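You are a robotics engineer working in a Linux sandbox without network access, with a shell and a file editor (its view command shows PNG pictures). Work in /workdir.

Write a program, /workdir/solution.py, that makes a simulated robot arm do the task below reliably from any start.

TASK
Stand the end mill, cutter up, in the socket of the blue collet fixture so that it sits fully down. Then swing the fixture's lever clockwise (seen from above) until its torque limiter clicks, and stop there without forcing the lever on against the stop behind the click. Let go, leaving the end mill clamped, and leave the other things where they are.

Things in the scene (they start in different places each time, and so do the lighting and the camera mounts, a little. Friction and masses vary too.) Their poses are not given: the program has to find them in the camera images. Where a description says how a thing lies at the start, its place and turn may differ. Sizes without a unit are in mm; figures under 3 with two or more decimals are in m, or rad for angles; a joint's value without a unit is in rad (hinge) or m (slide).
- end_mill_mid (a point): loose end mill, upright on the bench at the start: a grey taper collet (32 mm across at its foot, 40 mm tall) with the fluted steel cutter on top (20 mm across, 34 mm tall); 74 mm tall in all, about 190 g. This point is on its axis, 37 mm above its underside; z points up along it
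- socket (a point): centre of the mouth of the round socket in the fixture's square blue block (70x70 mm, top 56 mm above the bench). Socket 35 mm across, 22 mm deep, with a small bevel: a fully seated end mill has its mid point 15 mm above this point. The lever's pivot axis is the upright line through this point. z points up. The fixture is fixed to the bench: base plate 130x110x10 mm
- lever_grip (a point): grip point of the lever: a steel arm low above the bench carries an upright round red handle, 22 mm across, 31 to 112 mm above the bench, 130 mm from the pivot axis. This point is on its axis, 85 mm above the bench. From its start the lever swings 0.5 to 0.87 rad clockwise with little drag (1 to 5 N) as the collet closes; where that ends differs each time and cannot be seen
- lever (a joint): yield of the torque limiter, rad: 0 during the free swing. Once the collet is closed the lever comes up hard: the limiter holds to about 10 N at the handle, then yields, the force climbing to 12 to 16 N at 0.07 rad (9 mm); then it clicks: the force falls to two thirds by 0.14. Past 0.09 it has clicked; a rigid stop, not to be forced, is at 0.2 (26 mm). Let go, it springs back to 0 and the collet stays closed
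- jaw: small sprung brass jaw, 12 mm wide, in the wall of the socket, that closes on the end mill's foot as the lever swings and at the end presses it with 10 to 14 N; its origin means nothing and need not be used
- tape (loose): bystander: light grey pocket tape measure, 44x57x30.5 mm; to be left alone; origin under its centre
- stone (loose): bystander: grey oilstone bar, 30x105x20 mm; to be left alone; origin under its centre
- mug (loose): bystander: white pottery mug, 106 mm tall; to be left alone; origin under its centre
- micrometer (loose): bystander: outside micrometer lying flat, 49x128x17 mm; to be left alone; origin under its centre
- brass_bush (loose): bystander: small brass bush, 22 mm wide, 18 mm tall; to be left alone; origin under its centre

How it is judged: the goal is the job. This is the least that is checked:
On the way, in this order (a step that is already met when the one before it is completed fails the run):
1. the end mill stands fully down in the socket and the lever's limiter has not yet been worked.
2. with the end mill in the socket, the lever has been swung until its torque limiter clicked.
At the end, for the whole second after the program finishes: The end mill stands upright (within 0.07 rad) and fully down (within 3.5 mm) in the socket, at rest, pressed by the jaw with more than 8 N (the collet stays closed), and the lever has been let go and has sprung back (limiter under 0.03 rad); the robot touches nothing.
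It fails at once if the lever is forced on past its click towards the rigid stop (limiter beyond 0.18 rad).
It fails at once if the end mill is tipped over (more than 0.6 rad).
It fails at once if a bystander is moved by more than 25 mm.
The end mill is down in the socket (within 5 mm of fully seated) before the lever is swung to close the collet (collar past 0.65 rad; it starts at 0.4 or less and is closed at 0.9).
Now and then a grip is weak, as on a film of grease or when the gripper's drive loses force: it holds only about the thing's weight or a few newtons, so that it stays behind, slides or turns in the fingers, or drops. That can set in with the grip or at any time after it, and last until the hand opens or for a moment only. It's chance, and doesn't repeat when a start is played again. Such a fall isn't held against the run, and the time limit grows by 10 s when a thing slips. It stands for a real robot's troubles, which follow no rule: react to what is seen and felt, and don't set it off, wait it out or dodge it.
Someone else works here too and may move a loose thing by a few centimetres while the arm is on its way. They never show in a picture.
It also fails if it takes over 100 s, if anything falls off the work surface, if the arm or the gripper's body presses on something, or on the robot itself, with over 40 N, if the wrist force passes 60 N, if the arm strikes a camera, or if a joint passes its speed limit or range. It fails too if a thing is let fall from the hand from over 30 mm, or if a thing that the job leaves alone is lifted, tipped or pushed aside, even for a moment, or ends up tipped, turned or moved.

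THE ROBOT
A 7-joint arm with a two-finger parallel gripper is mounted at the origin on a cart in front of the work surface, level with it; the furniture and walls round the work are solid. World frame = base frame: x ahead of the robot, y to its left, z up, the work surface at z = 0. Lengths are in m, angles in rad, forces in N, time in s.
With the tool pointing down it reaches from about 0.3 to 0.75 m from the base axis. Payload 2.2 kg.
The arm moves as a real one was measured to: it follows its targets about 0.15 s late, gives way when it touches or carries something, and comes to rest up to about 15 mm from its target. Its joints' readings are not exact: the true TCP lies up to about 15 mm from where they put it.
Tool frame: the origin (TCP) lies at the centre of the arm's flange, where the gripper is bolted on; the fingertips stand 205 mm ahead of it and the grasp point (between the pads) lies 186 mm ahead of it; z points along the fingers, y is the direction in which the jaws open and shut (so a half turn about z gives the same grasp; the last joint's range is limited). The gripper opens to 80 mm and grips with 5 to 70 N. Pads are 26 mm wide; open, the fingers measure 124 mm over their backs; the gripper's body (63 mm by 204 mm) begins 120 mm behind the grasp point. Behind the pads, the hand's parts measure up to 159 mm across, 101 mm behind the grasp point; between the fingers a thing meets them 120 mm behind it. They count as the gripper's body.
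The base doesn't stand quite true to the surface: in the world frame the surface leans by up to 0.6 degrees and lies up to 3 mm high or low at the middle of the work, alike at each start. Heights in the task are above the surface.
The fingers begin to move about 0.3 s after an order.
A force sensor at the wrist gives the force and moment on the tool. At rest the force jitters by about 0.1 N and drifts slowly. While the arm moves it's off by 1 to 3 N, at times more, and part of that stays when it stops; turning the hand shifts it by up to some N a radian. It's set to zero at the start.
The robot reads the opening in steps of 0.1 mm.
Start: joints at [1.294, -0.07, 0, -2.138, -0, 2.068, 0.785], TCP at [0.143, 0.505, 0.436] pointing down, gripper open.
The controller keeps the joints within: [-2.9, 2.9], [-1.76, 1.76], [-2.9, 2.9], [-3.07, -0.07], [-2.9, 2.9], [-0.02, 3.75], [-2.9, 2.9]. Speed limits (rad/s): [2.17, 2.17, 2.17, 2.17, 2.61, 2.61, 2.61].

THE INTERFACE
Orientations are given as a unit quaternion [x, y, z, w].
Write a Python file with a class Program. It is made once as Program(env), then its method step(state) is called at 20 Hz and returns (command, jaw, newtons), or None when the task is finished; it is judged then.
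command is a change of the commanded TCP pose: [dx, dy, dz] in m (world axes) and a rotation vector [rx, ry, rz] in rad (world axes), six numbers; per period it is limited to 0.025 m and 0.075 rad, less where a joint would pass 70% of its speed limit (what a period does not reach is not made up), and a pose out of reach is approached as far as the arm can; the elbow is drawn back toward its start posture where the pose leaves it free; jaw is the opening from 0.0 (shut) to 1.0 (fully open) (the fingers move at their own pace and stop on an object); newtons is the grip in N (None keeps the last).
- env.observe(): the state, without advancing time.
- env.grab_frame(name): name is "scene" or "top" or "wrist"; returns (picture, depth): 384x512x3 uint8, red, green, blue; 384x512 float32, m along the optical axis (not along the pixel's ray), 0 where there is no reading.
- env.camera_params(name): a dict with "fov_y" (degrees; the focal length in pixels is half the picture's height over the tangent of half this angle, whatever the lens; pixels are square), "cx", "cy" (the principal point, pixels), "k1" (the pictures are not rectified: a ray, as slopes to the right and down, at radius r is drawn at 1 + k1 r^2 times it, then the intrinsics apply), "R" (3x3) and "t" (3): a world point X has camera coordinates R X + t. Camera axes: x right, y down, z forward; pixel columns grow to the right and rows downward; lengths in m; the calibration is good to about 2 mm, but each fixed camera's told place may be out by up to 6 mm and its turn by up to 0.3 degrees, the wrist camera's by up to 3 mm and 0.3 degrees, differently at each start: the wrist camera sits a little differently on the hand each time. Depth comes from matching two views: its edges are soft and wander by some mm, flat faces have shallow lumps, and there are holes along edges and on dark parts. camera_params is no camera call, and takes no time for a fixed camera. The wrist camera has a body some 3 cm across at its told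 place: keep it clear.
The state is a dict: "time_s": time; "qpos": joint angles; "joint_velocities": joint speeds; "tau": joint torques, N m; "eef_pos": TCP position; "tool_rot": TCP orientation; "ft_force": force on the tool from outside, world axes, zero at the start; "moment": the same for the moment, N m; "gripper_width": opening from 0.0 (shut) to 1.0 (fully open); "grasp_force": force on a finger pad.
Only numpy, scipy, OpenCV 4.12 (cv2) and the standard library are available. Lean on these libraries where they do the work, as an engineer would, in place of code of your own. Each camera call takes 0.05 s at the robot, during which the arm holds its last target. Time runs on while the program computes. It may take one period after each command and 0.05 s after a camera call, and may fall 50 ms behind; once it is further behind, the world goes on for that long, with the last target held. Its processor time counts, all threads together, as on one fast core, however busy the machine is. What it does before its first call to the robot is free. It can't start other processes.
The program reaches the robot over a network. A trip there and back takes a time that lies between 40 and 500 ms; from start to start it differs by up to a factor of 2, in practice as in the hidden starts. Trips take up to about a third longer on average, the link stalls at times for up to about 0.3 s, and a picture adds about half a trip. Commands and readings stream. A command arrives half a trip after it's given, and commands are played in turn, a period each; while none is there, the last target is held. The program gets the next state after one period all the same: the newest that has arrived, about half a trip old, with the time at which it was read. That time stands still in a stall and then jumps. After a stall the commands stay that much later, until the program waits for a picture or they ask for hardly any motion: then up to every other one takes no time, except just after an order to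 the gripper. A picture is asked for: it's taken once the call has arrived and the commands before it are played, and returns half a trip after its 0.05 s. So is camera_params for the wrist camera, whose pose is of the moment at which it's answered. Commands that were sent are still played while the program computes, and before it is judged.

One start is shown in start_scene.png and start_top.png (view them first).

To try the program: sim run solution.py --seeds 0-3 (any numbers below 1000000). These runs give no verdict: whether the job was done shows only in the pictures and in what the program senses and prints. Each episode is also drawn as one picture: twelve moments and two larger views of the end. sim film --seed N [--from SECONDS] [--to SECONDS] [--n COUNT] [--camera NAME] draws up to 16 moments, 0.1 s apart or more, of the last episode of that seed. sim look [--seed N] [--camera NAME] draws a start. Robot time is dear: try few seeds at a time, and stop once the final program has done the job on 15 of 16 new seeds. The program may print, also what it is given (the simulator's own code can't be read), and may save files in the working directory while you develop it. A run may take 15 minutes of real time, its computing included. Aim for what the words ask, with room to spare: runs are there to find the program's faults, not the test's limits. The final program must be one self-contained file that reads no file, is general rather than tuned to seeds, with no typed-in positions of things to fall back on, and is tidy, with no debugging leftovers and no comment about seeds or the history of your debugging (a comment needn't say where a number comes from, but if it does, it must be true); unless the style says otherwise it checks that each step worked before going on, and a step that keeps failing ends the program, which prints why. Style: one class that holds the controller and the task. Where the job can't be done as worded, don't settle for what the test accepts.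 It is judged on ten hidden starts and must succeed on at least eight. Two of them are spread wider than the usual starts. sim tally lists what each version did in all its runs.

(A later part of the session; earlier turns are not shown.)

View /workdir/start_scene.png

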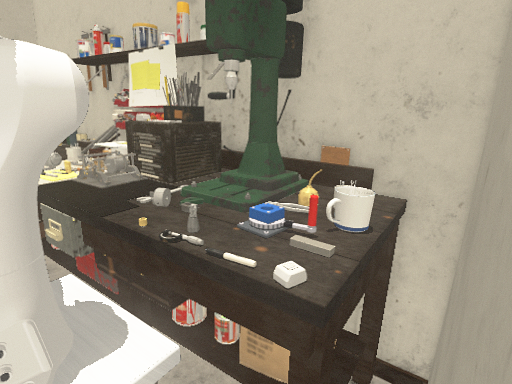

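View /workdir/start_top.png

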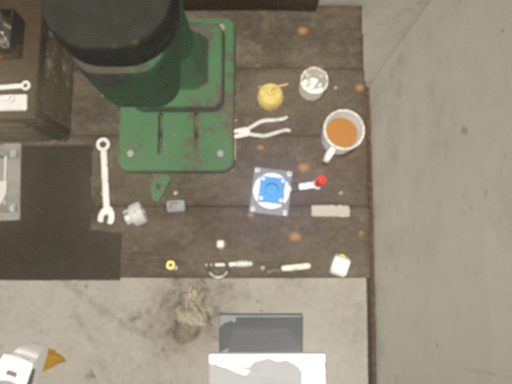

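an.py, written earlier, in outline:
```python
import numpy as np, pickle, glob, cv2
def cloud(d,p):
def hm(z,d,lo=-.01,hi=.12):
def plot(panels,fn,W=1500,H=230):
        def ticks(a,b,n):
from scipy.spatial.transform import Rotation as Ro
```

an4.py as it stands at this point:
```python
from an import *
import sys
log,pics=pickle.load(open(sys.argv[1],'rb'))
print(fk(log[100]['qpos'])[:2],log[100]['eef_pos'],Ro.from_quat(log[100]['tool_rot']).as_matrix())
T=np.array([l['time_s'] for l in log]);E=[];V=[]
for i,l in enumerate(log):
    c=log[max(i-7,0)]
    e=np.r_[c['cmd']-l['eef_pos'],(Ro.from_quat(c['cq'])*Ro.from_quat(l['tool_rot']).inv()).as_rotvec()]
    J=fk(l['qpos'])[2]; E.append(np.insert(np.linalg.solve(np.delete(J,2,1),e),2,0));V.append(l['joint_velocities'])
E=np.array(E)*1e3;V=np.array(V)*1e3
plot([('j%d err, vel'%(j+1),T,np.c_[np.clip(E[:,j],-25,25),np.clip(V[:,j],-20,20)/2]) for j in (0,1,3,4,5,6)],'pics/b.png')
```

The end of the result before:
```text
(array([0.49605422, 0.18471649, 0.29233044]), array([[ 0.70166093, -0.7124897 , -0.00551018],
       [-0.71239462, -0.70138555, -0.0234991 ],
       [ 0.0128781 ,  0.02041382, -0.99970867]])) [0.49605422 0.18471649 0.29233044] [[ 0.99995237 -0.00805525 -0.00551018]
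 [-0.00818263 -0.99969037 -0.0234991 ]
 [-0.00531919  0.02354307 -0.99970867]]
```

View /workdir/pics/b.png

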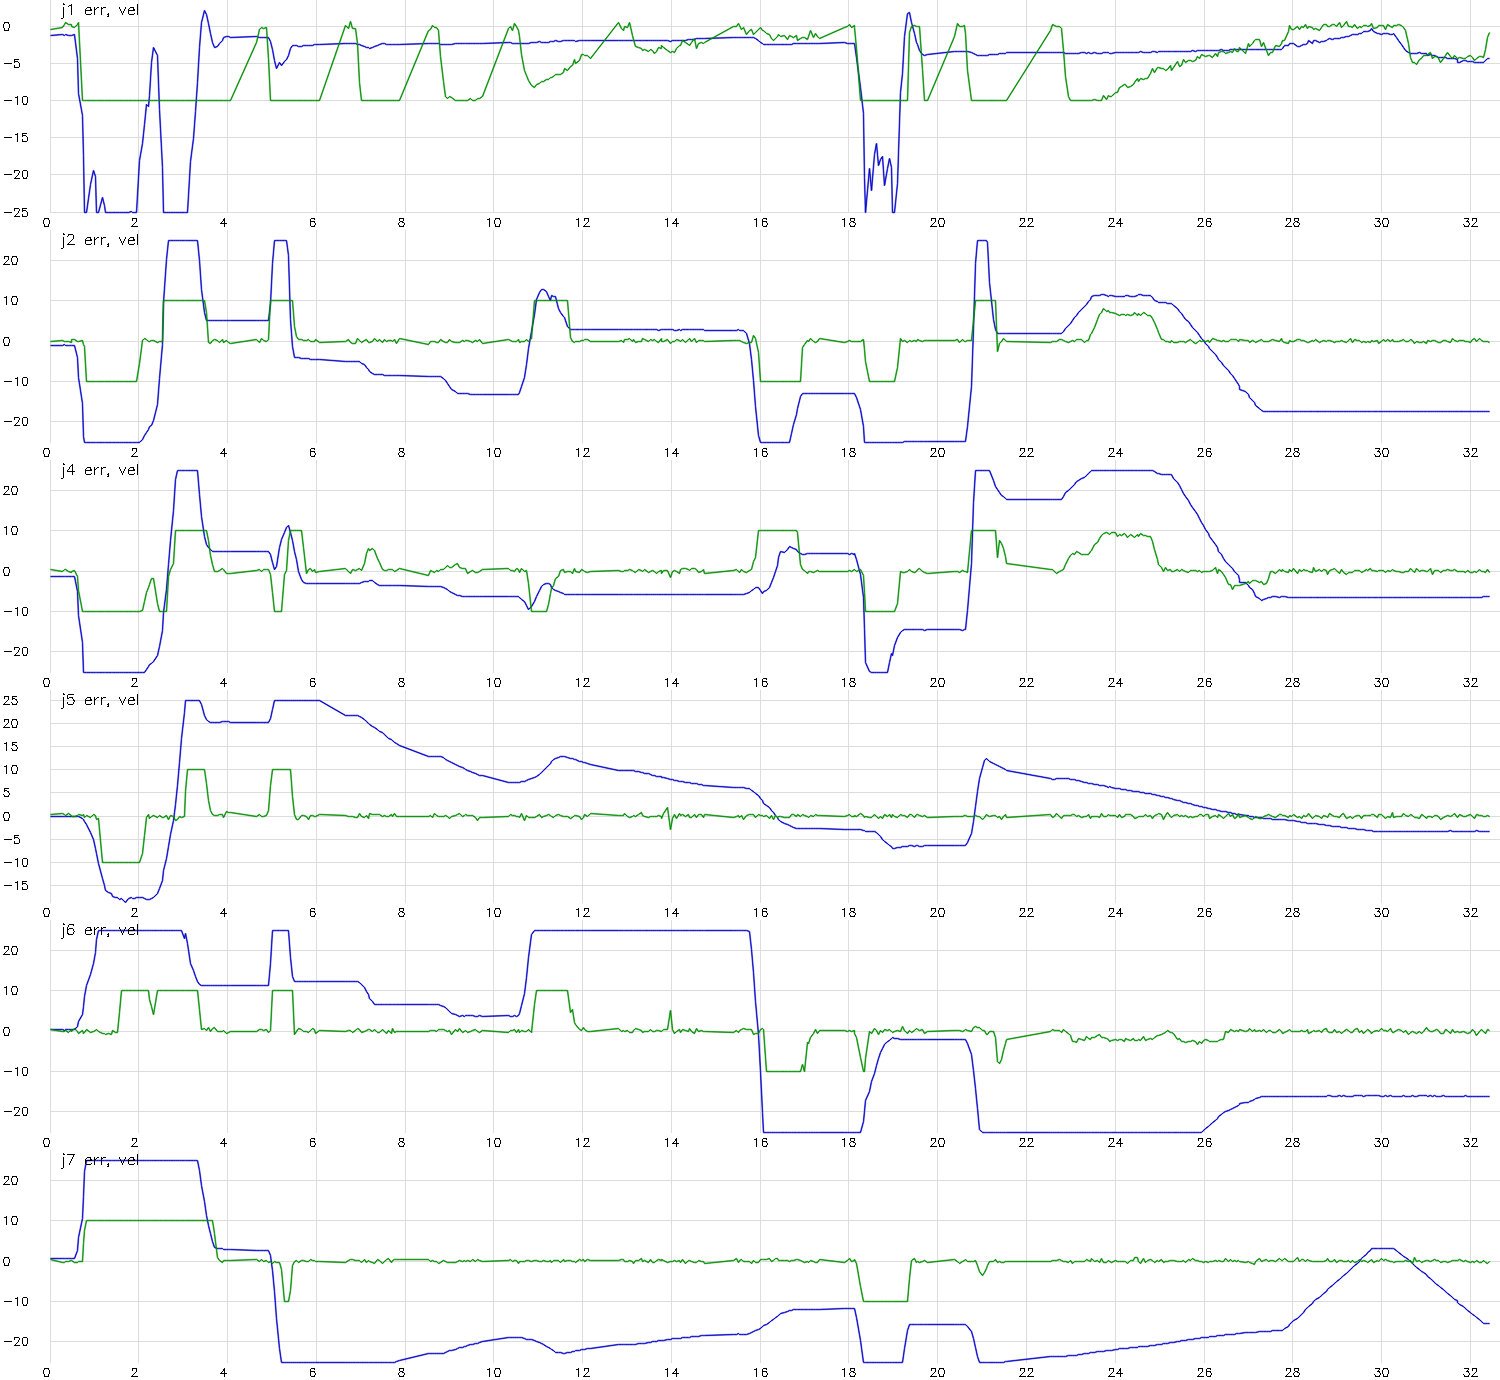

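```bash
cd /workdir; cat > an5.py <<'E'
from an import *
from scipy.optimize import least_squares
import time
def level(X,d,tcp):
    A=X[::6,::6][(d>0)[::6,::6]];A=A[abs(A[:,2])<.03];k=np.ones(len(A),bool)
    B=np.c_[A[:,:2]-tcp[:2],np.ones(len(A))];r=A[:,2]-np.median(A[:,2])
    for t in(.012,.006,.003,.002,.002):
        k=abs(r)<t;c=np.linalg.lstsq(B[k],A[k,2],rcond=None)[0];r=A[:,2]-B@c
    L=Ro.from_rotvec([-c[1],c[0],0]);return L,c[2]
PROF=np.array([[.016,0],[.0115,.04],[.0085,.04],[.0085,.074],[0,.074]])
def dist(P,foot,ax):
    D=P-foot;h=D@ax;r=np.linalg.norm(D-np.outer(h,ax),axis=1);Q=np.c_[r,h][:,None]-PROF[:-1];S=np.diff(PROF,axis=0)
    t=np.clip((Q*S).sum(2)/(S*S).sum(1),0,1);return np.linalg.norm(Q-t[...,None]*S,axis=2).min(1),r,h
tiles=[]
for fn in('d/q_1030.pkl','d/q_1031.pkl'):
  log,pics=pickle.load(open(fn,'rb'))
  for n,f,p,st in pics:
    if n in('top','sc'):continue
    X=cloud(f[1],p);d=f[1];hsv=cv2.cvtColor(f[0],cv2.COLOR_RGB2HSV);tcp=st['eef_pos']
    L,z0=level(X,d,tcp);X=(X-tcp)@L.as_matrix().T+tcp-[0,0,z0];tcp=tcp-[0,0,z0];R=L*Ro.from_quat(st['tool_rot'])
    cam=tcp+R.apply([.07502,-.01146,.02003])
    g=tcp+R.apply([0,0,.245]);held=n in('lift','side','over','over2')
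    if not held:g[2]=0
    col=cv2.dilate((hsv[...,1]>120).astype('u1'),np.ones((5,5),'u1'))>0
    P=X[(d>0)&~col];P=P[(np.linalg.norm(P[:,:2]-g[:2],axis=1)<.026)&(P[:,2]>g[2]+.006)&(P[:,2]<g[2]+.09)]
    ax=lambda x:np.r_[x[3:5],1]/np.linalg.norm(np.r_[x[3:5],1])
    t=time.time();s=least_squares(lambda x:dist(P[::2],x[:3],ax(x))[0],np.r_[g,0,0],loss='soft_l1',f_scale=.001,x_scale=[1,1,1,20,20],ftol=1e-4);t=time.time()-t
    x=s.x;print(n,len(P),(x[:3]*1e3).round(1),x[3:].round(3),'tool',(R.inv().apply(x[:3]-tcp)*1e3).round(1),'res',round(np.median(s.fun)*1e3,2),round(t,3))
    if n in('open','side'):
        _,r,h=dist(P,x[:3],ax(x));im=np.full((480,200,3),255,'u1')
        for a,b in zip(r,h):cv2.circle(im,(int(a*6000),int(470-b*6000)),1,(0,0,0))
        cv2.polylines(im,[np.c_[PROF[:,0]*6000,470-PROF[:,1]*6000].astype('i4')],False,(0,0,255));tiles.append(im)
    if n in('side','over','over2','mill_hi'):
        blue=(d>0)&(abs(hsv[...,0]-105.)<12)&(hsv[...,1]>90);zt=np.median(X[blue&(X[...,2]>.05)][:,2])
        ray=X-cam;F=cam+ray*((zt-cam[2])/ray[...,2])[...,None]
        c0=np.median(X[blue],0);near=np.linalg.norm(F[...,:2]-c0[:2],axis=-1)<.06
        w=(near&(abs(X[...,2]-zt)<.004)&(hsv[...,1]<60)&(d>0)).astype('u1');k,l,S,_=cv2.connectedComponentsWithStats(cv2.morphologyEx(w,cv2.MORPH_CLOSE,np.ones((3,3))))
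        sc=np.array([F[(l==i)&(d>0)].mean(0) for i in range(1,k) if S[i,4]>35]);print('  zt',zt.round(4),'screws',(sc[:,:2]*1e3).round(1).tolist(),(sc.mean(0)*1e3).round(1))
        if n=='side':
          for dz in(.004,.007,.011):
            hole=((d>0)&(X[...,2]<zt-dz)&(np.linalg.norm(F[...,:2]-c0[:2],axis=-1)<.026)&blue);print('  hole',dz,(F[hole].mean(0)*1e3).round(1),(X[hole].mean(0)*1e3).round(1),np.sqrt(2*F[hole][:,:2].var(0).sum()).round(4))
          tiles.append(cv2.resize(f[0][70:230,195:355,::-1],None,fx=3,fy=3,interpolation=0))
cv2.imwrite('pics/a.png',np.hstack(tiles))
E
python3 an5.py
```

View /workdir/pics/a.png

```text
mill_hi 1141 [ 5.145e+02  1.540e+02 -2.000e-01] [-0.012  0.025] tool [ 15.4  -1.4 357.9] res 0.67 0.019
  zt 0.0563 screws [[651.4, 9.4], [600.8, 22.8], [587.6, -30.1]] [613.3   0.7  56.3]
mill_lo 2042 [ 5.159e+02  1.551e+02 -3.000e-01] [-0.043  0.004] tool [  3.4  -3.8 289.6] res 0.56 0.021
mill_lo2 1928 [ 5.157e+02  1.552e+02 -2.000e-01] [-0.033  0.008] tool [  1.9  -1.8 291.9] res 0.52 0.014
mill_lo2 1961 [ 5.158e+02  1.550e+02 -3.000e-01] [-0.034  0.011] tool [1.800e+00 1.000e-01 2.931e+02] res 0.46 0.013
open 2954 [ 5.161e+02  1.549e+02 -2.000e-01] [-0.04   0.014] tool [  7.3  -1.8 252.6] res 0.55 0.033
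closed 2341 [516.2 153.4  -0. ] [-0.036 -0.013] tool [  7.3   0.3 252.4] res 0.51 0.027
lift 2087 [524.8 158.5  72. ] [-0.063 -0.032] tool [7.400e+00 1.000e-01 2.527e+02] res 0.45 0.037
side 2085 [585.   -6.3  74.7] [-0.079 -0.019] tool [7.700e+00 1.000e-01 2.526e+02] res 0.44 0.02
  zt 0.0563 screws [[653.6, 10.4], [640.3, -42.5], [600.8, 23.6], [587.6, -29.4]] [620.6  -9.5  56.3]
  hole 0.004 [622.2  -9.3  56.3] [619.8 -10.4  37.1] 0.0176
  hole 0.007 [622.4  -9.2  56.3] [619.9 -10.3  36.2] 0.017
  hole 0.011 [622.6  -9.2  56.3] [620.  -10.3  35.4] 0.0165
over 2104 [625.5  -6.1  73.8] [-0.081 -0.023] tool [7.800e+00 1.000e-01 2.526e+02] res 0.44 0.033
  zt 0.0563 screws [[653.1, 10.5], [639.9, -42.4], [600.4, 23.7]] [631.1  -2.7  56.3]
over2 2086 [629.4  -0.7  71.8] [-0.067 -0.041] tool [ 7.500e+00 -2.000e-01  2.526e+02] res 0.47 0.03
  zt 0.0564 screws [[653.0, 10.5], [639.9, -42.4]] [646.4 -16.   56.4]
mill_hi 635 [ 4.812e+02  1.835e+02 -2.000e-01] [0.118 0.016] tool [ 13.1  -2.9 358.2] res 0.92 0.012
  zt 0.0561 screws [[567.2, 19.6], [514.2, 7.8]] [540.7  13.7  56.1]
mill_lo 1905 [490.6 184.4  -0.6] [-0.027  0.004] tool [  3.5  -4.9 291.2] res 0.46 0.021
mill_lo2 1958 [ 4.903e+02  1.845e+02 -4.000e-01] [-0.025  0.001] tool [  1.8  -3.5 292. ] res 0.55 0.017
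mill_lo2 1895 [490.4 184.3  -0.5] [-0.028  0.005] tool [  1.8  -2.1 292.4] res 0.49 0.02
open 2961 [490.7 184.4  -0.5] [-0.034  0.009] tool [  4.9  -3.7 252.3] res 0.57 0.021
closed 2258 [491.5 183.4  -0.5] [-0.046  0.015] tool [  5.7  -2.2 252.4] res 0.54 0.022
lift 2043 [499.7 188.4  71.9] [-0.067 -0.006] tool [  5.5  -2.  252.3] res 0.47 0.026
side 2055 [ 5.037e+02 -2.000e-01  7.130e+01] [-0.047 -0.012] tool [  5.3  -2.  252.3] res 0.53 0.025
  zt 0.0561 screws [[580.1, -33.2], [568.2, 20.0], [527.1, -45.0], [515.7, 8.4]] [547.8 -12.5  56.1]
  hole 0.004 [549.  -12.2  56.1] [546.6 -13.5  37.1] 0.0176
  hole 0.007 [549.2 -12.1  56.1] [546.7 -13.5  36.2] 0.017
  hole 0.011 [549.5 -12.   56.1] [546.9 -13.5  35.3] 0.0164
over 2041 [542.4  -1.9  73.4] [-0.073  0.001] tool [  5.3  -2.1 252.3] res 0.52 0.026
  zt 0.0561 screws [[579.7, -33.0], [567.9, 20.0], [526.5, -45.0]] [558.  -19.3  56.1]
over2 2045 [545.9   0.8  71.8] [-0.065 -0.005] tool [  5.5  -2.  252.4] res 0.49 0.024
  zt 0.0561 screws [[579.6, -33.1], [567.8, 20.1], [526.5, -44.9]] [558.  -19.3  56.1]
```

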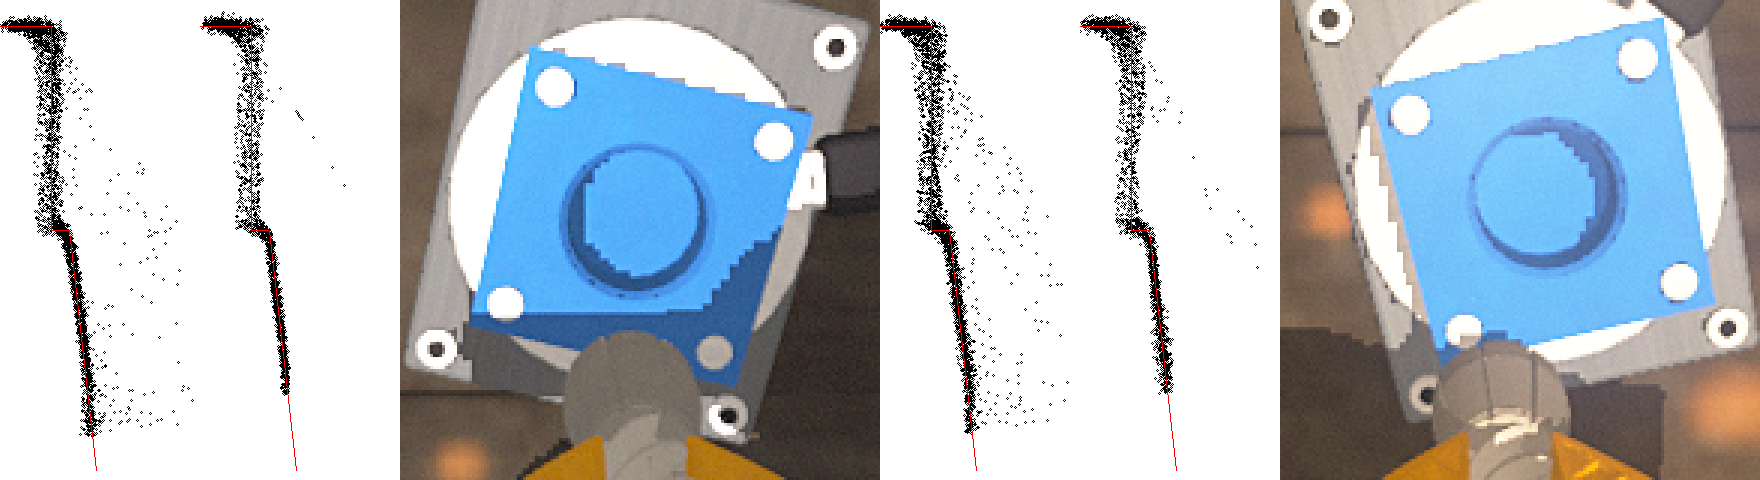

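```bash
cd /workdir; python3 - <<'E'
s=open('an5.py').read()
s=s.replace("    if n in('open','side'):","""    if n in('open','mill_lo2','closed'):
        def ff(y):
            PROF[1,0]=y[3];PROF[2:4,0]=y[4];return dist(P,y[:3],np.array([0,0,1.]))[0]
        old=PROF.copy();y=least_squares(ff,np.r_[x[:3],.0115,.0085],loss='cauchy',f_scale=.0007).x;PROF[:]=old;print('   FREE',(y*1e3).round(1))
    if n in('open','side'):""")
exec(s)
E
python3 - <<'E' 
import cv2,pickle,numpy as np
log,pics=pickle.load(open('/workdir/d/q_1031.pkl','rb'))
for n,f,p,st in pics:
    if n=='open':
        h=cv2.cvtColor(f[0],cv2.COLOR_RGB2HSV);print(h[200,270],h[230,275],h[300,150],h[100,256])
E
```

```text
mill_hi 1141 [ 5.145e+02  1.540e+02 -2.000e-01] [-0.012  0.025] tool [ 15.4  -1.4 357.9] res 0.67 0.017
  zt 0.0563 screws [[651.4, 9.4], [600.8, 22.8], [587.6, -30.1]] [613.3   0.7  56.3]
mill_lo 2042 [ 5.159e+02  1.551e+02 -3.000e-01] [-0.043  0.004] tool [  3.4  -3.8 289.6] res 0.56 0.02
mill_lo2 1928 [ 5.157e+02  1.552e+02 -2.000e-01] [-0.033  0.008] tool [  1.9  -1.8 291.9] res 0.52 0.014
   FREE [ 5.148e+02  1.554e+02 -2.000e-01  1.180e+01  8.100e+00]
mill_lo2 1961 [ 5.158e+02  1.550e+02 -3.000e-01] [-0.034  0.011] tool [1.800e+00 1.000e-01 2.931e+02] res 0.46 0.011
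   FREE [ 5.149e+02  1.554e+02 -3.000e-01  1.180e+01  8.200e+00]
open 2954 [ 5.161e+02  1.549e+02 -2.000e-01] [-0.04   0.014] tool [  7.3  -1.8 252.6] res 0.55 0.027
   FREE [ 5.150e+02  1.553e+02 -3.000e-01  1.180e+01  8.200e+00]
closed 2341 [516.2 153.4  -0. ] [-0.036 -0.013] tool [  7.3   0.3 252.4] res 0.51 0.025
   FREE [515.2 153.   -0.   11.8   7.5]
lift 2087 [524.8 158.5  72. ] [-0.063 -0.032] tool [7.400e+00 1.000e-01 2.527e+02] res 0.45 0.033
side 2085 [585.   -6.3  74.7] [-0.079 -0.019] tool [7.700e+00 1.000e-01 2.526e+02] res 0.44 0.02
  zt 0.0563 screws [[653.6, 10.4], [640.3, -42.5], [600.8, 23.6], [587.6, -29.4]] [620.6  -9.5  56.3]
  hole 0.004 [622.2  -9.3  56.3] [619.8 -10.4  37.1] 0.0176
  hole 0.007 [622.4  -9.2  56.3] [619.9 -10.3  36.2] 0.017
  hole 0.011 [622.6  -9.2  56.3] [620.  -10.3  35.4] 0.0165
over 2104 [625.5  -6.1  73.8] [-0.081 -0.023] tool [7.800e+00 1.000e-01 2.526e+02] res 0.44 0.028
  zt 0.0563 screws [[653.1, 10.5], [639.9, -42.4], [600.4, 23.7]] [631.1  -2.7  56.3]
over2 2086 [629.4  -0.7  71.8] [-0.067 -0.041] tool [ 7.500e+00 -2.000e-01  2.526e+02] res 0.47 0.025
  zt 0.0564 screws [[653.0, 10.5], [639.9, -42.4]] [646.4 -16.   56.4]
mill_hi 635 [ 4.812e+02  1.835e+02 -2.000e-01] [0.118 0.016] tool [ 13.1  -2.9 358.2] res 0.92 0.012
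  zt 0.0561 screws [[567.2, 19.6], [514.2, 7.8]] [540.7  13.7  56.1]
mill_lo 1905 [490.6 184.4  -0.6] [-0.027  0.004] tool [  3.5  -4.9 291.2] res 0.46 0.021
mill_lo2 1958 [ 4.903e+02  1.845e+02 -4.000e-01] [-0.025  0.001] tool [  1.8  -3.5 292. ] res 0.55 0.019
   FREE [489.4 184.4  -0.5  12.2   8.5]
mill_lo2 1895 [490.4 184.3  -0.5] [-0.028  0.005] tool [  1.8  -2.1 292.4] res 0.49 0.022
   FREE [489.8 184.4  -0.5  11.6   8.2]
open 2961 [490.7 184.4  -0.5] [-0.034  0.009] tool [  4.9  -3.7 252.3] res 0.57 0.023
   FREE [489.9 184.7  -0.5  11.6   8.3]
closed 2258 [491.5 183.4  -0.5] [-0.046  0.015] tool [  5.7  -2.2 252.4] res 0.54 0.02
   FREE [ 4.905e+02  1.837e+02 -4.000e-01  1.150e+01  7.500e+00]
lift 2043 [499.7 188.4  71.9] [-0.067 -0.006] tool [  5.5  -2.  252.3] res 0.47 0.022
side 2055 [ 5.037e+02 -2.000e-01  7.130e+01] [-0.047 -0.012] tool [  5.3  -2.  252.3] res 0.53 0.023
  zt 0.0561 screws [[580.1, -33.2], [568.2, 20.0], [527.1, -45.0], [515.7, 8.4]] [547.8 -12.5  56.1]
  hole 0.004 [549.  -12.2  56.1] [546.6 -13.5  37.1] 0.0176
  hole 0.007 [549.2 -12.1  56.1] [546.7 -13.5  36.2] 0.017
  hole 0.011 [549.5 -12.   56.1] [546.9 -13.5  35.3] 0.0164
over 2041 [542.4  -1.9  73.4] [-0.073  0.001] tool [  5.3  -2.1 252.3] res 0.52 0.025
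  zt 0.0561 screws [[579.7, -33.0], [567.9, 20.0], [526.5, -45.0]] [558.  -19.3  56.1]
over2 2045 [545.9   0.8  71.8] [-0.065 -0.005] tool [  5.5  -2.  252.4] res 0.49 0.023
  zt 0.0561 screws [[579.6, -33.1], [567.8, 20.1], [526.5, -44.9]] [558.  -19.3  56.1]
[ 15  66 193] [ 16  64 191] [ 19 249 216] [10 77 73]
```

```bash
cd /workdir; cat > solution.py <<'E'
"""Stand the end mill in the collet fixture, then swing the lever until its limiter clicks.

The fixed cameras say roughly where things are. All fine positions come from the wrist
camera and are relative to the hand, which is levelled against the bench in each picture,
so the errors of the joint readings drop out. Heights are above the bench.
"""
from collections import deque
from types import SimpleNamespace

import cv2
import numpy as np
from scipy.optimize import least_squares
from scipy.spatial.transform import Rotation

DT = 0.05
LAG = 8                         # periods from a command until its effect is read back
UP = np.array([0.0, 0.0, 1.0])
REACH = (0.28, 0.80)            # distances from the base axis at which things are looked for

# Hand
FINGERTIPS = np.array([0.0, 0.0, 0.205])    # in the tool frame
MAX_OPENING = 0.080
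FINGER_THICKNESS = 0.022
GRIP_FORCE = 60.0
TRAVEL_HEIGHT = 0.150           # of the fingertips: above the handle and the mug

# End mill: outline as (radius, height); the fluted cutter is taken at its mean radius
MILL_OUTLINE = np.array([[0.016, 0.0], [0.0118, 0.040], [0.008, 0.040],
                         [0.008, 0.074], [0.0, 0.074]])
MILL_HEIGHT = 0.074
MILL_GRIP_HEIGHT = 0.043        # of the fingertips above its foot: just clear of the collet
MILL_OPENING = 0.056

# Fixture
BLOCK_TOP = 0.056
SOCKET_FLOOR = 0.034
SOCKET_RADIUS = 0.0175
LEVER_RADIUS = 0.130
HANDLE_RADIUS = 0.011
HANDLE_TOP = 0.112
LEVER_OPENING = 0.046
LEVER_PUSH_HEIGHT = 0.068       # of the fingertips


class Program:
    def __init__(self, env):
        self.env = env
        self.state = None
        self.fresh = True                   # the state is newer than the last one
        self.opening = MAX_OPENING
        self.level = Rotation.identity()    # takes the hand's read orientation to its true one
        self.bench = 0.0                    # height of the bench by the joint readings
        self.point = FINGERTIPS             # the point of the tool frame that is steered
        self.goal = self.goal_rot = None    # where that point should be, and the hand's turn
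        self.sent = self.sent_rot = None    # the commanded TCP pose
        self.trim = np.zeros(3)             # integral terms against sag and joint friction
        self.trim_rot = np.zeros(3)
        self.past_goals = deque(maxlen=2 * LAG)
        self.cameras = {}
        self.socket = None
        self.task = self.run()

    def step(self, state):
        self.fresh = self.state is None or state["time_s"] > self.state["time_s"]
        self.state = state
        try:
            command = next(self.task, None)
        except RuntimeError as reason:
            self.say(f"giving up: {reason}")
            return None
        if command is None:
            return None
        return command, self.opening / MAX_OPENING, GRIP_FORCE

    def say(self, text):
        print(f"[{self.state['time_s']:5.1f} s] {text}")

    # ------------------------------------------------------------------ task

    def run(self):
        self.start_controller()
        self.calibrate_cameras()
        top = self.look("top")
        block, handle = self.find_block(top), self.find_handle(top)
        if block is None or handle is None:
            raise RuntimeError("the fixture is not in the top picture")
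        places = self.mill_candidates(top) + self.mill_candidates(self.look("scene"))
        yield from self.survey_socket(block)
        yield from self.load_mill(places)
        yield from self.close_collet(handle)
        self.say("done: the end mill is seated and the limiter has clicked")

    def survey_socket(self, block):
        """Measure the socket from the pose in which the mill will be brought to it."""
        yield from self.move([*block[:2], TRAVEL_HEIGHT], self.down(0.0), speed=0.35)
        for _ in range(4):
            yield from self.settle(0.006)
            view = self.look()
            socket = self.find_socket(view)
            if socket is not None and self.position()[2] < TRAVEL_HEIGHT - 0.02:
                self.socket = socket
                return
            block = self.find_block(view) if socket is None else socket
            if block is None:
                break
            yield from self.move([*block[:2], BLOCK_TOP + MILL_GRIP_HEIGHT + 0.008], speed=0.12)
        raise RuntimeError("the socket could not be measured")

    def load_mill(self, places):
        for _ in range(5):
            mill = yield from self.search_mill(places)
            if self.is_seated(mill):
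                return
            places = [mill.foot]
            held = yield from self.pick(mill)
            if held is not None:
                places = [self.socket, mill.foot]
                yield from self.insert(held)
            yield from self.release()
            mill = self.find_mill(self.look())
            if mill is not None:
                if self.is_seated(mill):
                    self.say("the end mill is seated")
                    return
                places = [mill.foot]
        raise RuntimeError("the end mill could not be seated")

    def search_mill(self, places):
        for place in places[:4]:
            yield from self.travel(place, self.down(0.0))
            yield from self.settle(0.01)
            mill = self.find_mill(self.look())
            if mill is not None:
                return mill
        raise RuntimeError("no upright end mill was found")

    def is_seated(self, mill):
        return (np.linalg.norm((mill.foot - self.socket)[:2]) < 0.005
                and abs(mill.foot[2] - SOCKET_FLOOR) < 0.003 and mill.tilt < 0.12)

    def pick(self, mill):
        """Grip the cutter and lift a little. Returns the held mill, or None."""
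        self.opening = MILL_OPENING
        for _ in range(4):
            rot = self.down(self.free_yaw(mill))
            yield from self.move(mill.foot + UP * (MILL_HEIGHT + 0.015), rot, speed=0.15)
            yield from self.settle(0.003)
            seen, mill = mill, self.find_mill(self.look())
            if mill is None:
                return None
            if np.linalg.norm(mill.foot - seen.foot) < 0.008:
                break
            self.say("the end mill has been moved")
        else:
            return None

        touched = yield from self.move(mill.foot + UP * MILL_GRIP_HEIGHT, speed=0.05, guard=6.0)
        if touched:
            self.say("the fingers met something on the way down")
            return None
        yield from self.settle(0.0012, timeout=2.5)
        check = self.fit_mill(self.look(), mill.foot)
        if check is None or np.linalg.norm((check.foot - self.position())[:2]) > 0.006:
            self.say("the end mill is not between the fingers")
            return None
        yield from self.grip()
        if not self.holding():
            self.say("the fingers closed on nothing")
            return None

        start = self.goal.copy()
        yield from self.move(start + UP * 0.014, speed=0.05)
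        yield from self.settle(0.003, timeout=0.8)
        view = self.look()
        held = self.fit_mill(view, self.position() - UP * MILL_GRIP_HEIGHT)
        if (held is None or not self.holding() or held.tilt > 0.15
                or self.position()[2] - held.foot[2] > MILL_GRIP_HEIGHT + 0.005):
            self.say("the end mill slipped as it was lifted")
            if held is not None and held.foot[2] > mill.foot[2] + 0.002:
                yield from self.move(self.goal - UP * (held.foot[2] - mill.foot[2]),
                                     speed=0.03, guard=4.0)
            return None
        return held

    def insert(self, held):
        """Carry the held mill, low, to the socket and feel it down to the floor."""
        self.steer(self.rotation().inv().apply(held.foot - self.tcp()))
        hover = self.socket + UP * 0.008
        yield from self.carry(held, hover)
        for _ in range(4):
            if not self.holding():
                self.say("the end mill dropped out of the fingers")
                return
            yield from self.settle(0.0015, timeout=1.5)
            held = self.fit_mill(self.look(), self.position())
            if held is not None:
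                self.steer(self.rotation().inv().apply(held.foot - self.tcp()))
            yield from self.move(self.socket + UP * 0.003, speed=0.03)
            yield from self.lower_into_socket()
            if self.position()[2] < SOCKET_FLOOR + 0.004:
                return
            self.say("the end mill caught on the rim")
            yield from self.move(hover, speed=0.04)

    def carry(self, held, hover):
        start = self.goal.copy()
        away = (start - hover) * [1, 1, 0]
        distance = np.linalg.norm(away)
        if distance > 0.13:
            beside = hover + away / distance * 0.11
            height = max(start[2], self.tallest_between(held.view, start, beside) + 0.012)
            if height > start[2] + 0.003:
                yield from self.move([*start[:2], height], speed=0.1)
            yield from self.move([*beside[:2], height], self.down(0.0), speed=0.15)
            start = hover + away / distance * 0.09
        yield from self.move([*start[:2], max(hover[2] + 0.006, self.goal[2])], speed=0.15)
        yield from self.move(hover + UP * 0.002, self.down(0.0), speed=0.12)

    def lower_into_socket(self):
        rest = self.state["ft_force"].copy()
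        for _ in range(int(8.0 / DT)):
            if not self.holding() or (self.state["ft_force"] - rest)[2] > 7.0:
                break
            if self.goal[2] < SOCKET_FLOOR - 0.012:
                break
            inside = self.position()[2] < BLOCK_TOP - 0.004
            if inside or np.linalg.norm((self.position() - self.goal)[:2]) < 0.0012:
                self.goal = self.goal - UP * DT * 0.014
            yield self.servo(axes=np.zeros((3, 3)) if inside else np.diag([1.0, 1.0, 0.0]),
                             turn=False)
        self.goal = np.array([*self.goal[:2], max(self.goal[2], self.position()[2] - 0.003)])
        yield from self.hold(0.2)

    def grip(self):
        self.opening = 0.0
        for _ in range(int(2.5 / DT)):
            yield self.servo(axes=np.zeros((3, 3)), turn=False)
            if self.state["grasp_force"] > GRIP_FORCE / 2:
                break
        yield from self.hold(0.15)

    def holding(self):
        return 0.010 < self.width() < 0.028

    def release(self):
        """Open, and rise until the fingers are above the mill."""
        self.opening = MILL_OPENING
        for _ in range(int(2.5 / DT)):
            if self.width() > MILL_OPENING - 0.005:
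                break
            yield from self.hold(DT)
        self.steer(FINGERTIPS)
        yield from self.move([*self.goal[:2], TRAVEL_HEIGHT], speed=0.15)
        yield from self.settle(0.01)

    def close_collet(self, handle):
        """Straddle the handle and push it round with the trailing pad."""
        self.opening = LEVER_OPENING
        for height in (TRAVEL_HEIGHT, HANDLE_TOP + 0.015):
            offset = handle - self.socket
            angle = np.arctan2(offset[1], offset[0])
            goal, rot = self.lever_pose(angle)
            yield from self.move([*goal[:2], height], rot, speed=0.2)
            yield from self.settle(0.003)
            handle = self.find_handle(self.look(), fine=True)
            if handle is None:
                raise RuntimeError("the lever's handle is not below the hand")
        offset = handle - self.socket
        angle = np.arctan2(offset[1], offset[0])
        self.socket[:2] = handle[:2] - LEVER_RADIUS * np.array([np.cos(angle), np.sin(angle)])
        touched = yield from self.move(*self.lever_pose(angle), speed=0.06, guard=8.0)
        if touched:
            raise RuntimeError("the fingers met something beside the handle")
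        yield from self.settle(0.003)

        angle = yield from self.swing_free(angle)
        angle = yield from self.push_to_click(angle)
        yield from self.back_off(angle)
        yield from self.move([*self.goal[:2], TRAVEL_HEIGHT + 0.02], speed=0.1)
        yield from self.settle(0.01)

    def lever_pose(self, angle):
        """Fingertips on the handle's circle, jaws along it, the camera towards the pivot."""
        radial = np.array([np.cos(angle), np.sin(angle)])
        return (np.array([*(self.socket[:2] + LEVER_RADIUS * radial), LEVER_PUSH_HEIGHT]),
                self.down(angle + np.pi))

    def lever_servo(self, angle):
        """One period on the arc. The push itself is left to the arm's own compliance."""
        self.goal, self.goal_rot = self.lever_pose(angle)
        along = self.clockwise(angle)
        return self.servo(axes=np.eye(3) - np.outer(along, along), turn=False)

    @staticmethod
    def clockwise(angle):
        return np.array([np.sin(angle), -np.cos(angle), 0.0])

    def lever_reading(self, angle, rest):
        """How far clockwise the trailing pad has come (m of arc), and the force on it."""
        depth = HANDLE_TOP - LEVER_PUSH_HEIGHT
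        pad = self.tcp() + self.rotation().apply(FINGERTIPS - [0, self.width() / 2, depth])
        along = self.clockwise(angle)
        travel = (pad - self.socket) @ along - LEVER_RADIUS * angle
        return travel, (rest - self.state["ft_force"]) @ along

    def swing_free(self, angle):
        """Swing until the lever comes up hard."""
        start, rest = angle, self.state["ft_force"].copy()
        recent = deque(maxlen=3)
        while start - angle < 1.3:
            if self.fresh:
                recent.append(self.lever_reading(angle, rest)[1])
                if min(recent) > 8.0:
                    return angle
                angle -= DT * (0.03 if start - angle < 0.5 else 0.014) / LEVER_RADIUS
            yield self.lever_servo(angle)
        raise RuntimeError("the lever never came up hard")

    def back_off(self, angle):
        """Retreat until the pad is clear of the handle."""
        for _ in range(int(0.034 / 0.03 / DT)):
            angle += DT * 0.03 / LEVER_RADIUS
            yield self.lever_servo(angle)
        for _ in range(LAG + 2):
            yield self.lever_servo(angle)
        return angle

    def push_to_click(self, angle):
        angle = yield from self.back_off(angle)
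        rest = self.state["ft_force"].copy()
        knee, peak = None, 0.0
        recent = deque(maxlen=3)
        start = angle
        while start - angle < 0.6:
            if self.fresh:
                recent.append(self.lever_reading(angle, rest))
                travel, force = np.median(recent, axis=0)
                peak = max(peak, force)
                if knee is None and force > 8.0:
                    knee = travel
                if knee is not None and travel - knee > 0.016:
                    self.say(f"click: peak {peak:.1f} N, now {force:.1f} N")
                    return angle
                angle -= DT * (0.012 if knee is None else 0.004) / LEVER_RADIUS
            yield self.lever_servo(angle)
        raise RuntimeError("the limiter did not click")

    # ------------------------------------------------------------ controller

    def start_controller(self):
        self.sent = np.array(self.state["eef_pos"])
        self.sent_rot = Rotation.from_quat(self.state["tool_rot"])
        self.goal, self.goal_rot = self.position(), self.rotation()

    @staticmethod
    def down(yaw):
        return Rotation.from_euler("xz", [np.pi, yaw])

    def tcp(self):
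        return self.state["eef_pos"] - UP * self.bench

    def rotation(self):
        return self.level * Rotation.from_quat(self.state["tool_rot"])

    def position(self):
        return self.tcp() + self.rotation().apply(self.point)

    def width(self):
        return self.state["gripper_width"] * MAX_OPENING

    def steer(self, point):
        """Steer another point of the tool frame from now on, without moving."""
        self.goal = self.goal + self.goal_rot.apply(point - self.point)
        self.point = point
        self.past_goals.clear()

    def servo(self, axes=np.eye(3), turn=True):
        """The command for one period. Errors are integrated along `axes`, where the goal is slow."""
        self.past_goals.append((self.goal, self.goal_rot))
        if self.fresh and len(self.past_goals) > LAG:
            oldest, oldest_rot = self.past_goals[0]
            due, due_rot = self.past_goals[-LAG - 1]
            slow = np.abs(axes @ (self.goal - oldest)) < 0.012
            error = axes @ (due - self.position())
            self.trim += DT * slow * np.clip(1.5 * error, -0.008, 0.008)
            self.trim = np.clip(self.trim, -0.02, 0.02)
            if turn and slow.all() and (self.goal_rot * oldest_rot.inv()).magnitude() < 0.02:
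                error = (due_rot * self.rotation().inv()).as_rotvec()
                error -= np.clip(error, -0.008, 0.008)
                self.trim_rot = np.clip(self.trim_rot + DT * error, -0.04, 0.04)

        rot = Rotation.from_rotvec(self.trim_rot) * self.goal_rot
        tcp = self.goal + self.trim + UP * self.bench - rot.apply(self.point)
        shift = tcp - self.sent
        spin = (self.level.inv() * rot * self.sent_rot.inv()).as_rotvec()
        shift *= min(1.0, 0.024 / max(np.linalg.norm(shift), 1e-9))
        spin *= min(1.0, 0.07 / max(np.linalg.norm(spin), 1e-9))
        self.sent = self.sent + shift
        self.sent_rot = Rotation.from_rotvec(spin) * self.sent_rot
        return np.concatenate([shift, spin])

    def move(self, goal, rot=None, speed=0.2, guard=None):
        """Glide to a pose. With a guard (N), stop at such a push from below and return True."""
        start, start_rot = self.goal, self.goal_rot
        shift = np.asarray(goal, float) - start
        spin = np.zeros(3) if rot is None else (rot * start_rot.inv()).as_rotvec()
        seconds = 1.5 * max(np.linalg.norm(shift) / speed, np.linalg.norm(spin) / 1.1, 0.2)
        periods = int(np.ceil(seconds / DT))
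        rest = self.state["ft_force"][2]
        for i in range(1, periods + 1 + (LAG if guard else 0)):
            t = min(i / periods, 1.0)
            t = t * t * (3 - 2 * t)
            self.goal = start + t * shift
            self.goal_rot = Rotation.from_rotvec(t * spin) * start_rot
            yield self.servo()
            if guard and self.state["ft_force"][2] - rest > guard:
                self.goal = self.position()
                return True
        return False

    def travel(self, place, rot):
        if self.goal[2] < TRAVEL_HEIGHT - 0.005:
            yield from self.move([*self.goal[:2], TRAVEL_HEIGHT], speed=0.2)
        yield from self.move([*place[:2], TRAVEL_HEIGHT], rot, speed=0.3)

    def hold(self, seconds):
        for _ in range(round(seconds / DT)):
            yield self.servo(axes=np.zeros((3, 3)), turn=False)

    def settle(self, tolerance, timeout=2.0):
        """Wait until the hand is at its goal and nearly still."""
        trail = deque(maxlen=4)
        for i in range(int(timeout / DT)):
            yield self.servo()
            if self.fresh:
                trail.append(self.position())
                if (i >= LAG and np.linalg.norm(trail[-1] - self.goal) < tolerance
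                        and np.linalg.norm(trail[-1] - trail[0]) < 0.0008):
                    return

    # ---------------------------------------------------------------- vision

    def calibrate_cameras(self):
        """Each camera's rays and pose; the wrist camera's are kept in the tool frame."""
        cols, rows = np.meshgrid(np.arange(512, dtype="f4"), np.arange(384, dtype="f4"))
        for name in ("top", "scene", "wrist"):
            p = self.env.camera_params(name)
            focal = 192 / np.tan(np.radians(p["fov_y"]) / 2)
            drawn = np.dstack([cols - p["cx"], rows - p["cy"]]) / focal
            slopes = drawn
            for _ in range(3):
                slopes = drawn / (1 + p["k1"] * (slopes ** 2).sum(2, keepdims=True))
            to_world = np.transpose(p["R"])
            eye = -to_world @ p["t"]
            if name == "wrist":
                to_tool = self.rotation().inv().as_matrix()
                eye, to_world = to_tool @ (eye - self.tcp()), to_tool @ to_world
            self.cameras[name] = (np.dstack([slopes, np.ones_like(cols)]) @ to_world.T, eye)

    def look(self, name="wrist"):
        """A picture as colours and points. A wrist picture also levels the hand anew."""
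        picture, depth = self.env.grab_frame(name)
        self.state = self.env.observe()
        rays, eye = self.cameras[name]
        valid = depth > 0
        points = rays * depth[..., None] + eye
        sample = points[::6, ::6][valid[::6, ::6]]
        if name == "wrist":
            plane = self.fit_bench(self.rotation().apply(sample) + self.tcp(), self.tcp())
            if plane is not None:
                self.level = Rotation.from_rotvec([-plane[1], plane[0], 0.0]) * self.level
                self.bench += plane[2]
            points = points @ self.rotation().as_matrix().T + self.tcp()
            eye = self.rotation().apply(eye) + self.tcp()
        else:
            plane = self.fit_bench(sample, np.zeros(3))
            if plane is not None:
                points[..., 2] -= points[..., :2] @ plane[:2] + plane[2]
        radius = np.hypot(points[..., 0], points[..., 1])
        valid &= (radius > REACH[0]) & (radius < REACH[1] + 0.1) & (points[..., 2] > -0.03)
        hue, saturation, _ = cv2.split(cv2.cvtColor(picture, cv2.COLOR_RGB2HSV))
        vivid = cv2.dilate((saturation > 140).astype("u1"), np.ones((5, 5), "u1")) > 0
        return SimpleNamespace(
            points=points, height=points[..., 2], valid=valid, eye=eye, grey=valid & ~vivid,
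            blue=valid & (hue > 92) & (hue < 122) & (saturation > 80),
            red=valid & ((hue < 8) | (hue > 170)) & (saturation > 140),
            finger=cv2.dilate(((hue > 10) & (hue < 30) & (saturation > 160)).astype("u1"),
                              np.ones((11, 11), "u1")) > 0)

    @staticmethod
    def fit_bench(points, origin):
        """The bench as (slope in x, slope in y, height under `origin`), or None."""
        radius = np.hypot(points[:, 0], points[:, 1])
        points = points[(np.abs(points[:, 2]) < 0.035) & (radius > REACH[0]) & (radius < REACH[1])]
        if len(points) < 200:
            return None
        design = np.column_stack([points[:, :2] - origin[:2], np.ones(len(points))])
        residual = points[:, 2] - np.percentile(points[:, 2], 40)
        for band in (0.010, 0.007, 0.005, 0.003, 0.003, 0.002):
            near = np.abs(residual) < band
            plane = np.linalg.lstsq(design[near], points[near, 2], rcond=None)[0]
            residual = points[:, 2] - design @ plane
        return plane if near.sum() > 100 and np.abs(plane[:2]).max() < 0.05 else None

    @staticmethod
    def blobs(view, mask, least):
        """The points of each connected patch of at least `least` pixels, largest first."""
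        closed = cv2.morphologyEx(mask.astype("u1"), cv2.MORPH_CLOSE, np.ones((3, 3), "u1"))
        _, labels, stats, _ = cv2.connectedComponentsWithStats(closed)
        points, labels = view.points[mask], labels[mask]
        patches = [points[labels == i] for i in np.flatnonzero(stats[:, 4] >= least) if i > 0]
        return sorted((p for p in patches if len(p) >= least), key=len, reverse=True)

    def find_block(self, view):
        patches = self.blobs(view, view.blue & (np.abs(view.height - BLOCK_TOP) < 0.015), 150)
        return patches[0].mean(axis=0) if patches else None

    def find_socket(self, view):
        """The centre of the socket's mouth, or None unless its floor is in full view."""
        block = self.find_block(view)
        if block is None:
            return None
        near = np.linalg.norm(view.points[..., :2] - block[:2], axis=2) < 0.027
        patches = self.blobs(view, view.valid & near & (view.height < SOCKET_FLOOR + 0.006), 300)
        if not patches:
            return None
        # The visible floor is where the discs of the floor and the mouth overlap, so its
        # rays are centred on the axis halfway between the two.
        rays = patches[0] - view.eye
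        halfway = (BLOCK_TOP + SOCKET_FLOOR) / 2 - view.eye[2]
        disc = view.eye[:2] + rays[:, :2] * halfway / rays[:, 2:]
        radii = 2 * np.sqrt(np.linalg.eigvalsh(np.cov(disc.T)))
        if radii[0] < 0.6 * SOCKET_RADIUS or abs(radii[1] - SOCKET_RADIUS) > 0.003:
            return None
        return np.array([*disc.mean(axis=0), BLOCK_TOP])

    def find_handle(self, view, fine=False):
        """A point on the axis of the red handle."""
        block = self.find_block(view) if self.socket is None else self.socket
        if block is None:
            return None
        distance = np.linalg.norm(view.points[..., :2] - block[:2], axis=2)
        mask = view.red & (np.abs(distance - LEVER_RADIUS) < 0.035) & (view.height < 0.14)
        patches = self.blobs(view, mask & (view.height > (HANDLE_TOP - 0.005 if fine else 0.03)), 10)
        return patches[0].mean(axis=0) if patches else None

    def mill_candidates(self, view):
        """Places of slim grey things about as tall as the mill, the likeliest first."""
        found = []
        for patch in self.blobs(view, view.valid & (view.height > 0.038) & ~view.finger, 12):
            top = np.percentile(patch[:, 2], 97)
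            centre = np.median(patch, axis=0)
            spread = np.percentile(np.linalg.norm(patch[:, :2] - centre[:2], axis=1), 85)
            if 0.048 < top < 0.095 and spread < 0.02 and np.hypot(*centre[:2]) < REACH[1]:
                near = np.linalg.norm(view.points[view.red][:, :2] - centre[:2], axis=1) < 0.02
                if near.sum() < 5:
                    found.append((abs(top - MILL_HEIGHT), centre))
        return [centre for _, centre in sorted(found, key=lambda item: item[0])]

    def find_mill(self, view):
        """The upright mill in a wrist picture, on the bench or on the fixture."""
        here = self.position()
        tips = []
        for floor in (MILL_HEIGHT - 0.008, SOCKET_FLOOR + MILL_HEIGHT - 0.008):
            mask = view.grey & (view.height > floor) & (view.height < BLOCK_TOP + MILL_HEIGHT + 0.01)
            for patch in self.blobs(view, mask, 40):
                cap = patch[patch[:, 2] > np.percentile(patch[:, 2], 95) - 0.004]
                if np.linalg.norm(cap[:, :2].std(axis=0)) < 0.01:
                    tips.append(cap.mean(axis=0))
        for tip in sorted(tips, key=lambda p: np.linalg.norm((p - here)[:2]))[:4]:
            mill = self.fit_mill(view, tip - UP * MILL_HEIGHT)
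            if mill is not None:
                return mill
        return None

    @staticmethod
    def mill_distance(points, foot, axis):
        """The distance of each point from the mill's surface."""
        along = (points - foot) @ axis
        across = np.linalg.norm(points - foot - np.outer(along, axis), axis=1)
        offsets = np.column_stack([across, along])[:, None] - MILL_OUTLINE[:-1]
        edges = np.diff(MILL_OUTLINE, axis=0)
        share = np.clip((offsets * edges).sum(2) / (edges ** 2).sum(1), 0, 1)
        return np.linalg.norm(offsets - share[..., None] * edges, axis=2).min(axis=1)

    def fit_mill(self, view, foot):
        """Fit the mill's shape to the points round a guess at its foot. None if it is not there."""
        points = view.points[view.grey]
        points = points[(np.linalg.norm(points[:, :2] - foot[:2], axis=1) < 0.024)
                        & (points[:, 2] > max(foot[2] + 0.003, 0.006))
                        & (points[:, 2] < foot[2] + MILL_HEIGHT + 0.015)]
        if len(points) < 150:
            return None
        points = points[::len(points) // 700 + 1]

        def axis_of(x):
            return np.array([*x[3:], 1.0]) / np.linalg.norm([*x[3:], 1.0])

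        options = dict(loss="soft_l1", f_scale=0.001, ftol=1e-4, max_nfev=25)
        fit = least_squares(lambda x: self.mill_distance(points, x[:3], axis_of(x)),
                            [*foot, 0.0, 0.0], x_scale=[1, 1, 1, 20, 20], **options)
        axis = axis_of(fit.x)
        tilt = np.arccos(axis[2])
        if tilt < 0.12:         # within the error of the fit: upright is the better estimate
            axis = UP
            fit = least_squares(lambda x: self.mill_distance(points, x, UP), fit.x[:3], **options)
        if np.median(fit.fun) > 0.0015:
            return None
        return SimpleNamespace(foot=fit.x[:3], axis=axis, tilt=tilt, view=view)

    def free_yaw(self, mill):
        """The smallest turn of the hand that leaves the open fingers room round the mill."""
        view = mill.view
        points = view.points[view.valid & ~view.finger] - mill.foot
        points = points[(points[:, 2] > MILL_GRIP_HEIGHT - 0.010) & (points[:, 2] < 0.13)
                        & (np.hypot(points[:, 0], points[:, 1]) > 0.022)]

        def in_the_way(yaw):
            local = np.abs(self.down(yaw).inv().apply(points))
            return np.sum((local[:, 0] < 0.022)
                          & (local[:, 1] < MILL_OPENING / 2 + FINGER_THICKNESS + 0.008)) // 15

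        return min((0.0, 0.4, -0.4, 0.8, -0.8, 1.2, -1.2), key=in_the_way)

    @staticmethod
    def tallest_between(view, start, end):
        """The height of what lies in the carried mill's way."""
        points = view.points[view.valid & ~view.finger]
        way = (end - start)[:2]
        offsets = points[:, :2] - start[:2]
        share = np.clip(offsets @ way / (way @ way), 0, 1)
        inside = ((np.linalg.norm(offsets - np.outer(share, way), axis=1) < 0.028)
                  & (np.linalg.norm(offsets, axis=1) > 0.03) & (points[:, 2] < 0.12))
        heights = np.sort(points[inside, 2])
        return heights[-15] if len(heights) >= 15 else 0.0
E
cat > mkdev.sh <<'E'
#!/bin/bash
# solution + logging wrapper, for development only
{ cat solution.py; cat devtail.py; [ -n "$1" ] && cat $1; } > dev.py
E
chmod +x mkdev.sh
cat > devtail.py <<'E'


import pickle, os, traceback
Base=Program
class Program(Base):
    def __init__(s,env):
        super().__init__(env); s.log=[]; s.pics=[]; s.lev=[]; s.tag=os.getpid(); print('TAG',s.tag)
        g=env.grab_frame
        class E:
            def __getattr__(_,n): return getattr(env,n)
            def grab_frame(_,n):
                s.lastf=g(n); return s.lastf
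        s.env=E()
    def look(s,name='wrist'):
        v=super().look(name); s.pics.append((name,s.lastf,dict(s.state),s.level,s.bench,s.point)); return v
    def fit_mill(s,*a,**k):
        m=super().fit_mill(*a,**k)
        s.say('  fit '+('None' if m is None else '%s tilt %.2f rel %s'%((m.foot*1e3).round(1),m.tilt,((m.foot-s.position())*1e3).round(1)))); return m
    def find_socket(s,v):
        m=super().find_socket(v); s.say('  socket %s'%(m if m is None else (m*1e3).round(1))); return m
    def find_handle(s,v,**k):
        m=super().find_handle(v,**k); s.say('  handle %s %s'%(m if m is None else (m*1e3).round(1), '' if s.socket is None or m is None else np.linalg.norm((m-s.socket)[:2]).round(4))); return m
    def lever_servo(s,a):
        s.lev.append((s.state['time_s'],a,s.lever_reading(a,np.zeros(3)),s.width(),s.state['ft_force'].copy())); return super().lever_servo(a)
    def step(s,st):
        try: r=super().step(st)
        except Exception: traceback.print_exc(); print(traceback.format_exc()); r=None
        s.log.append(dict(st,goal=s.goal.copy(),pos=s.position(),trim=s.trim.copy(),re=(s.rotation()*s.goal_rot.inv()).as_rotvec()))
        if r is None: pickle.dump((s.log,s.pics,s.lev,{k:(v[0].astype('f4'),v[1]) for k,v in s.cameras.items()},s.socket),open('/workdir/d/r_%d.pkl'%s.tag,'wb'))
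        return r
np.set_printoptions(suppress=True)
E
cat > pl.py <<'E'
from an import *
import sys
log,pics,lev,cams,sock=pickle.load(open('d/r_%s.pkl'%sys.argv[1],'rb'))
t0,t1=(float(sys.argv[2]),float(sys.argv[3])) if len(sys.argv)>2 else (3,200)
log=[l for l in log if t0<l['time_s']<t1]
g=lambda k:np.array([l[k] for l in log]);T=g('time_s')
P=[('err xyz',T,np.clip((g('pos')-g('goal'))*1e3,-8,8)),('z',T,np.c_[g('goal')[:,2],g('pos')[:,2]]*1e3),('rot err',T,np.clip(g('re'),-.08,.08)),('F',T,g('ft_force')),('grip',T,np.c_[g('gripper_width')*80,g('grasp_force')])]
if lev:
    tt=np.array([l[0] for l in lev]);tr=np.array([l[2] for l in lev]);a=np.array([l[1] for l in lev])
    P+=[('lever cmd, travel',tt,np.c_[-a*130,tr[:,0]*1e3]),('F vs travel',tr[:,0]*1e3,tr[:,1])]
plot(P,'pics/b.png',H=200)
E
./mkdev.sh; sim run dev.py --seeds 0-1
```

```text
seed 0: ran (58.26 s, 0.05 s of it while the program computed)
  peaks (forces smoothed over 0.04 s; joint_speed as a share of its limit): {'wrist_N': 14.54, 'joint_speed': 0.45}
  printed:
    TAG 1244
    [  0.5 s]   handle [ 642.  -137.2   74.8] 
    [  5.5 s]   socket [620.5 -10.2  56. ]
    [  7.4 s]   socket [620.8  -9.2  56. ]
    [  9.7 s]   fit [514.  155.2  -0.2] tilt 0.02 rel [  -1.7   -1.  -152.9]
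    [ 11.4 s]   fit [514.6 155.5  -0.3] tilt 0.03 rel [  0.6   0.7 -90.7]
    [ 14.3 s]   fit [514.4 155.2  -0.2] tilt 0.04 rel [  0.   -0.  -43.3]
    [ 17.0 s]   fit [519.5 156.1   5.9] tilt 0.04 rel [  0.3  -0.8 -42.7]
    [ 21.8 s]   fit [621.5  -6.7  65.9] tilt 0.06 rel [-0.4  0.1 -0.1]
    [ 29.3 s]   fit [618.5  -8.3  33.7] tilt 0.03 rel [  -6.3   -0.7 -115.8]
    [ 29.3 s] the end mill is seated
    [ 34.0 s]   handle [ 641.6 -135.6  111.7] 0.1281
    [ 36.8 s]   handle [ 642.  -135.6  111.7] 0.1282
    [ 53.0 s] click: peak 11.6 N, now 8.9 N
    [ 56.7 s] done: the end mill is seated and the limiter has clicked
seed 1: ran (61.28 s, 0.05 s of it while the program computed)
  peaks (forces smoothed over 0.04 s; joint_speed as a share of its limit): {'wrist_N': 14.83, 'joint_speed': 0.51}
  printed:
    TAG 1245
    [  0.5 s]   handle [641.  -82.7  87. ] 
    [  4.6 s]   socket [548.1 -12.2  56. ]
    [  6.4 s]   socket [547.8 -12.6  56. ]
    [ 11.8 s]   fit [489.4 184.   -0.5] tilt 0.01 rel [   9.7   -5.3 -154. ]
    [ 13.6 s]   fit [489.6 184.5  -0.5] tilt 0.03 rel [ -0.6  -0.  -91. ]
    [ 16.4 s]   fit [489.5 184.7  -0.4] tilt 0.02 rel [ -0.5   0.3 -43.3]
    [ 19.1 s]   fit [493.8 188.5   6.1] tilt 0.04 rel [ -0.3   2.3 -42.7]
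    [ 23.7 s]   fit [551.3  -9.6  65.3] tilt 0.06 rel [-0.7  0.3  0. ]
    [ 31.1 s]   fit [547.  -13.3  33.7] tilt 0.07 rel [  -4.     1.1 -113.7]
    [ 31.1 s] the end mill is seated
    [ 36.4 s]   handle [650.7 -91.1 111.6] 0.1294
    [ 38.1 s]   handle [651.2 -91.4 111.5] 0.13
    [ 56.1 s] click: peak 11.2 N, now 8.1 N
    [ 59.8 s] done: the end mill is seated and the limiter has clicked
seed 0 drawn, picture: /workdir/pics/film_10_0.png
seed 1 drawn, picture: /workdir/pics/film_10_1.png
2 run
```

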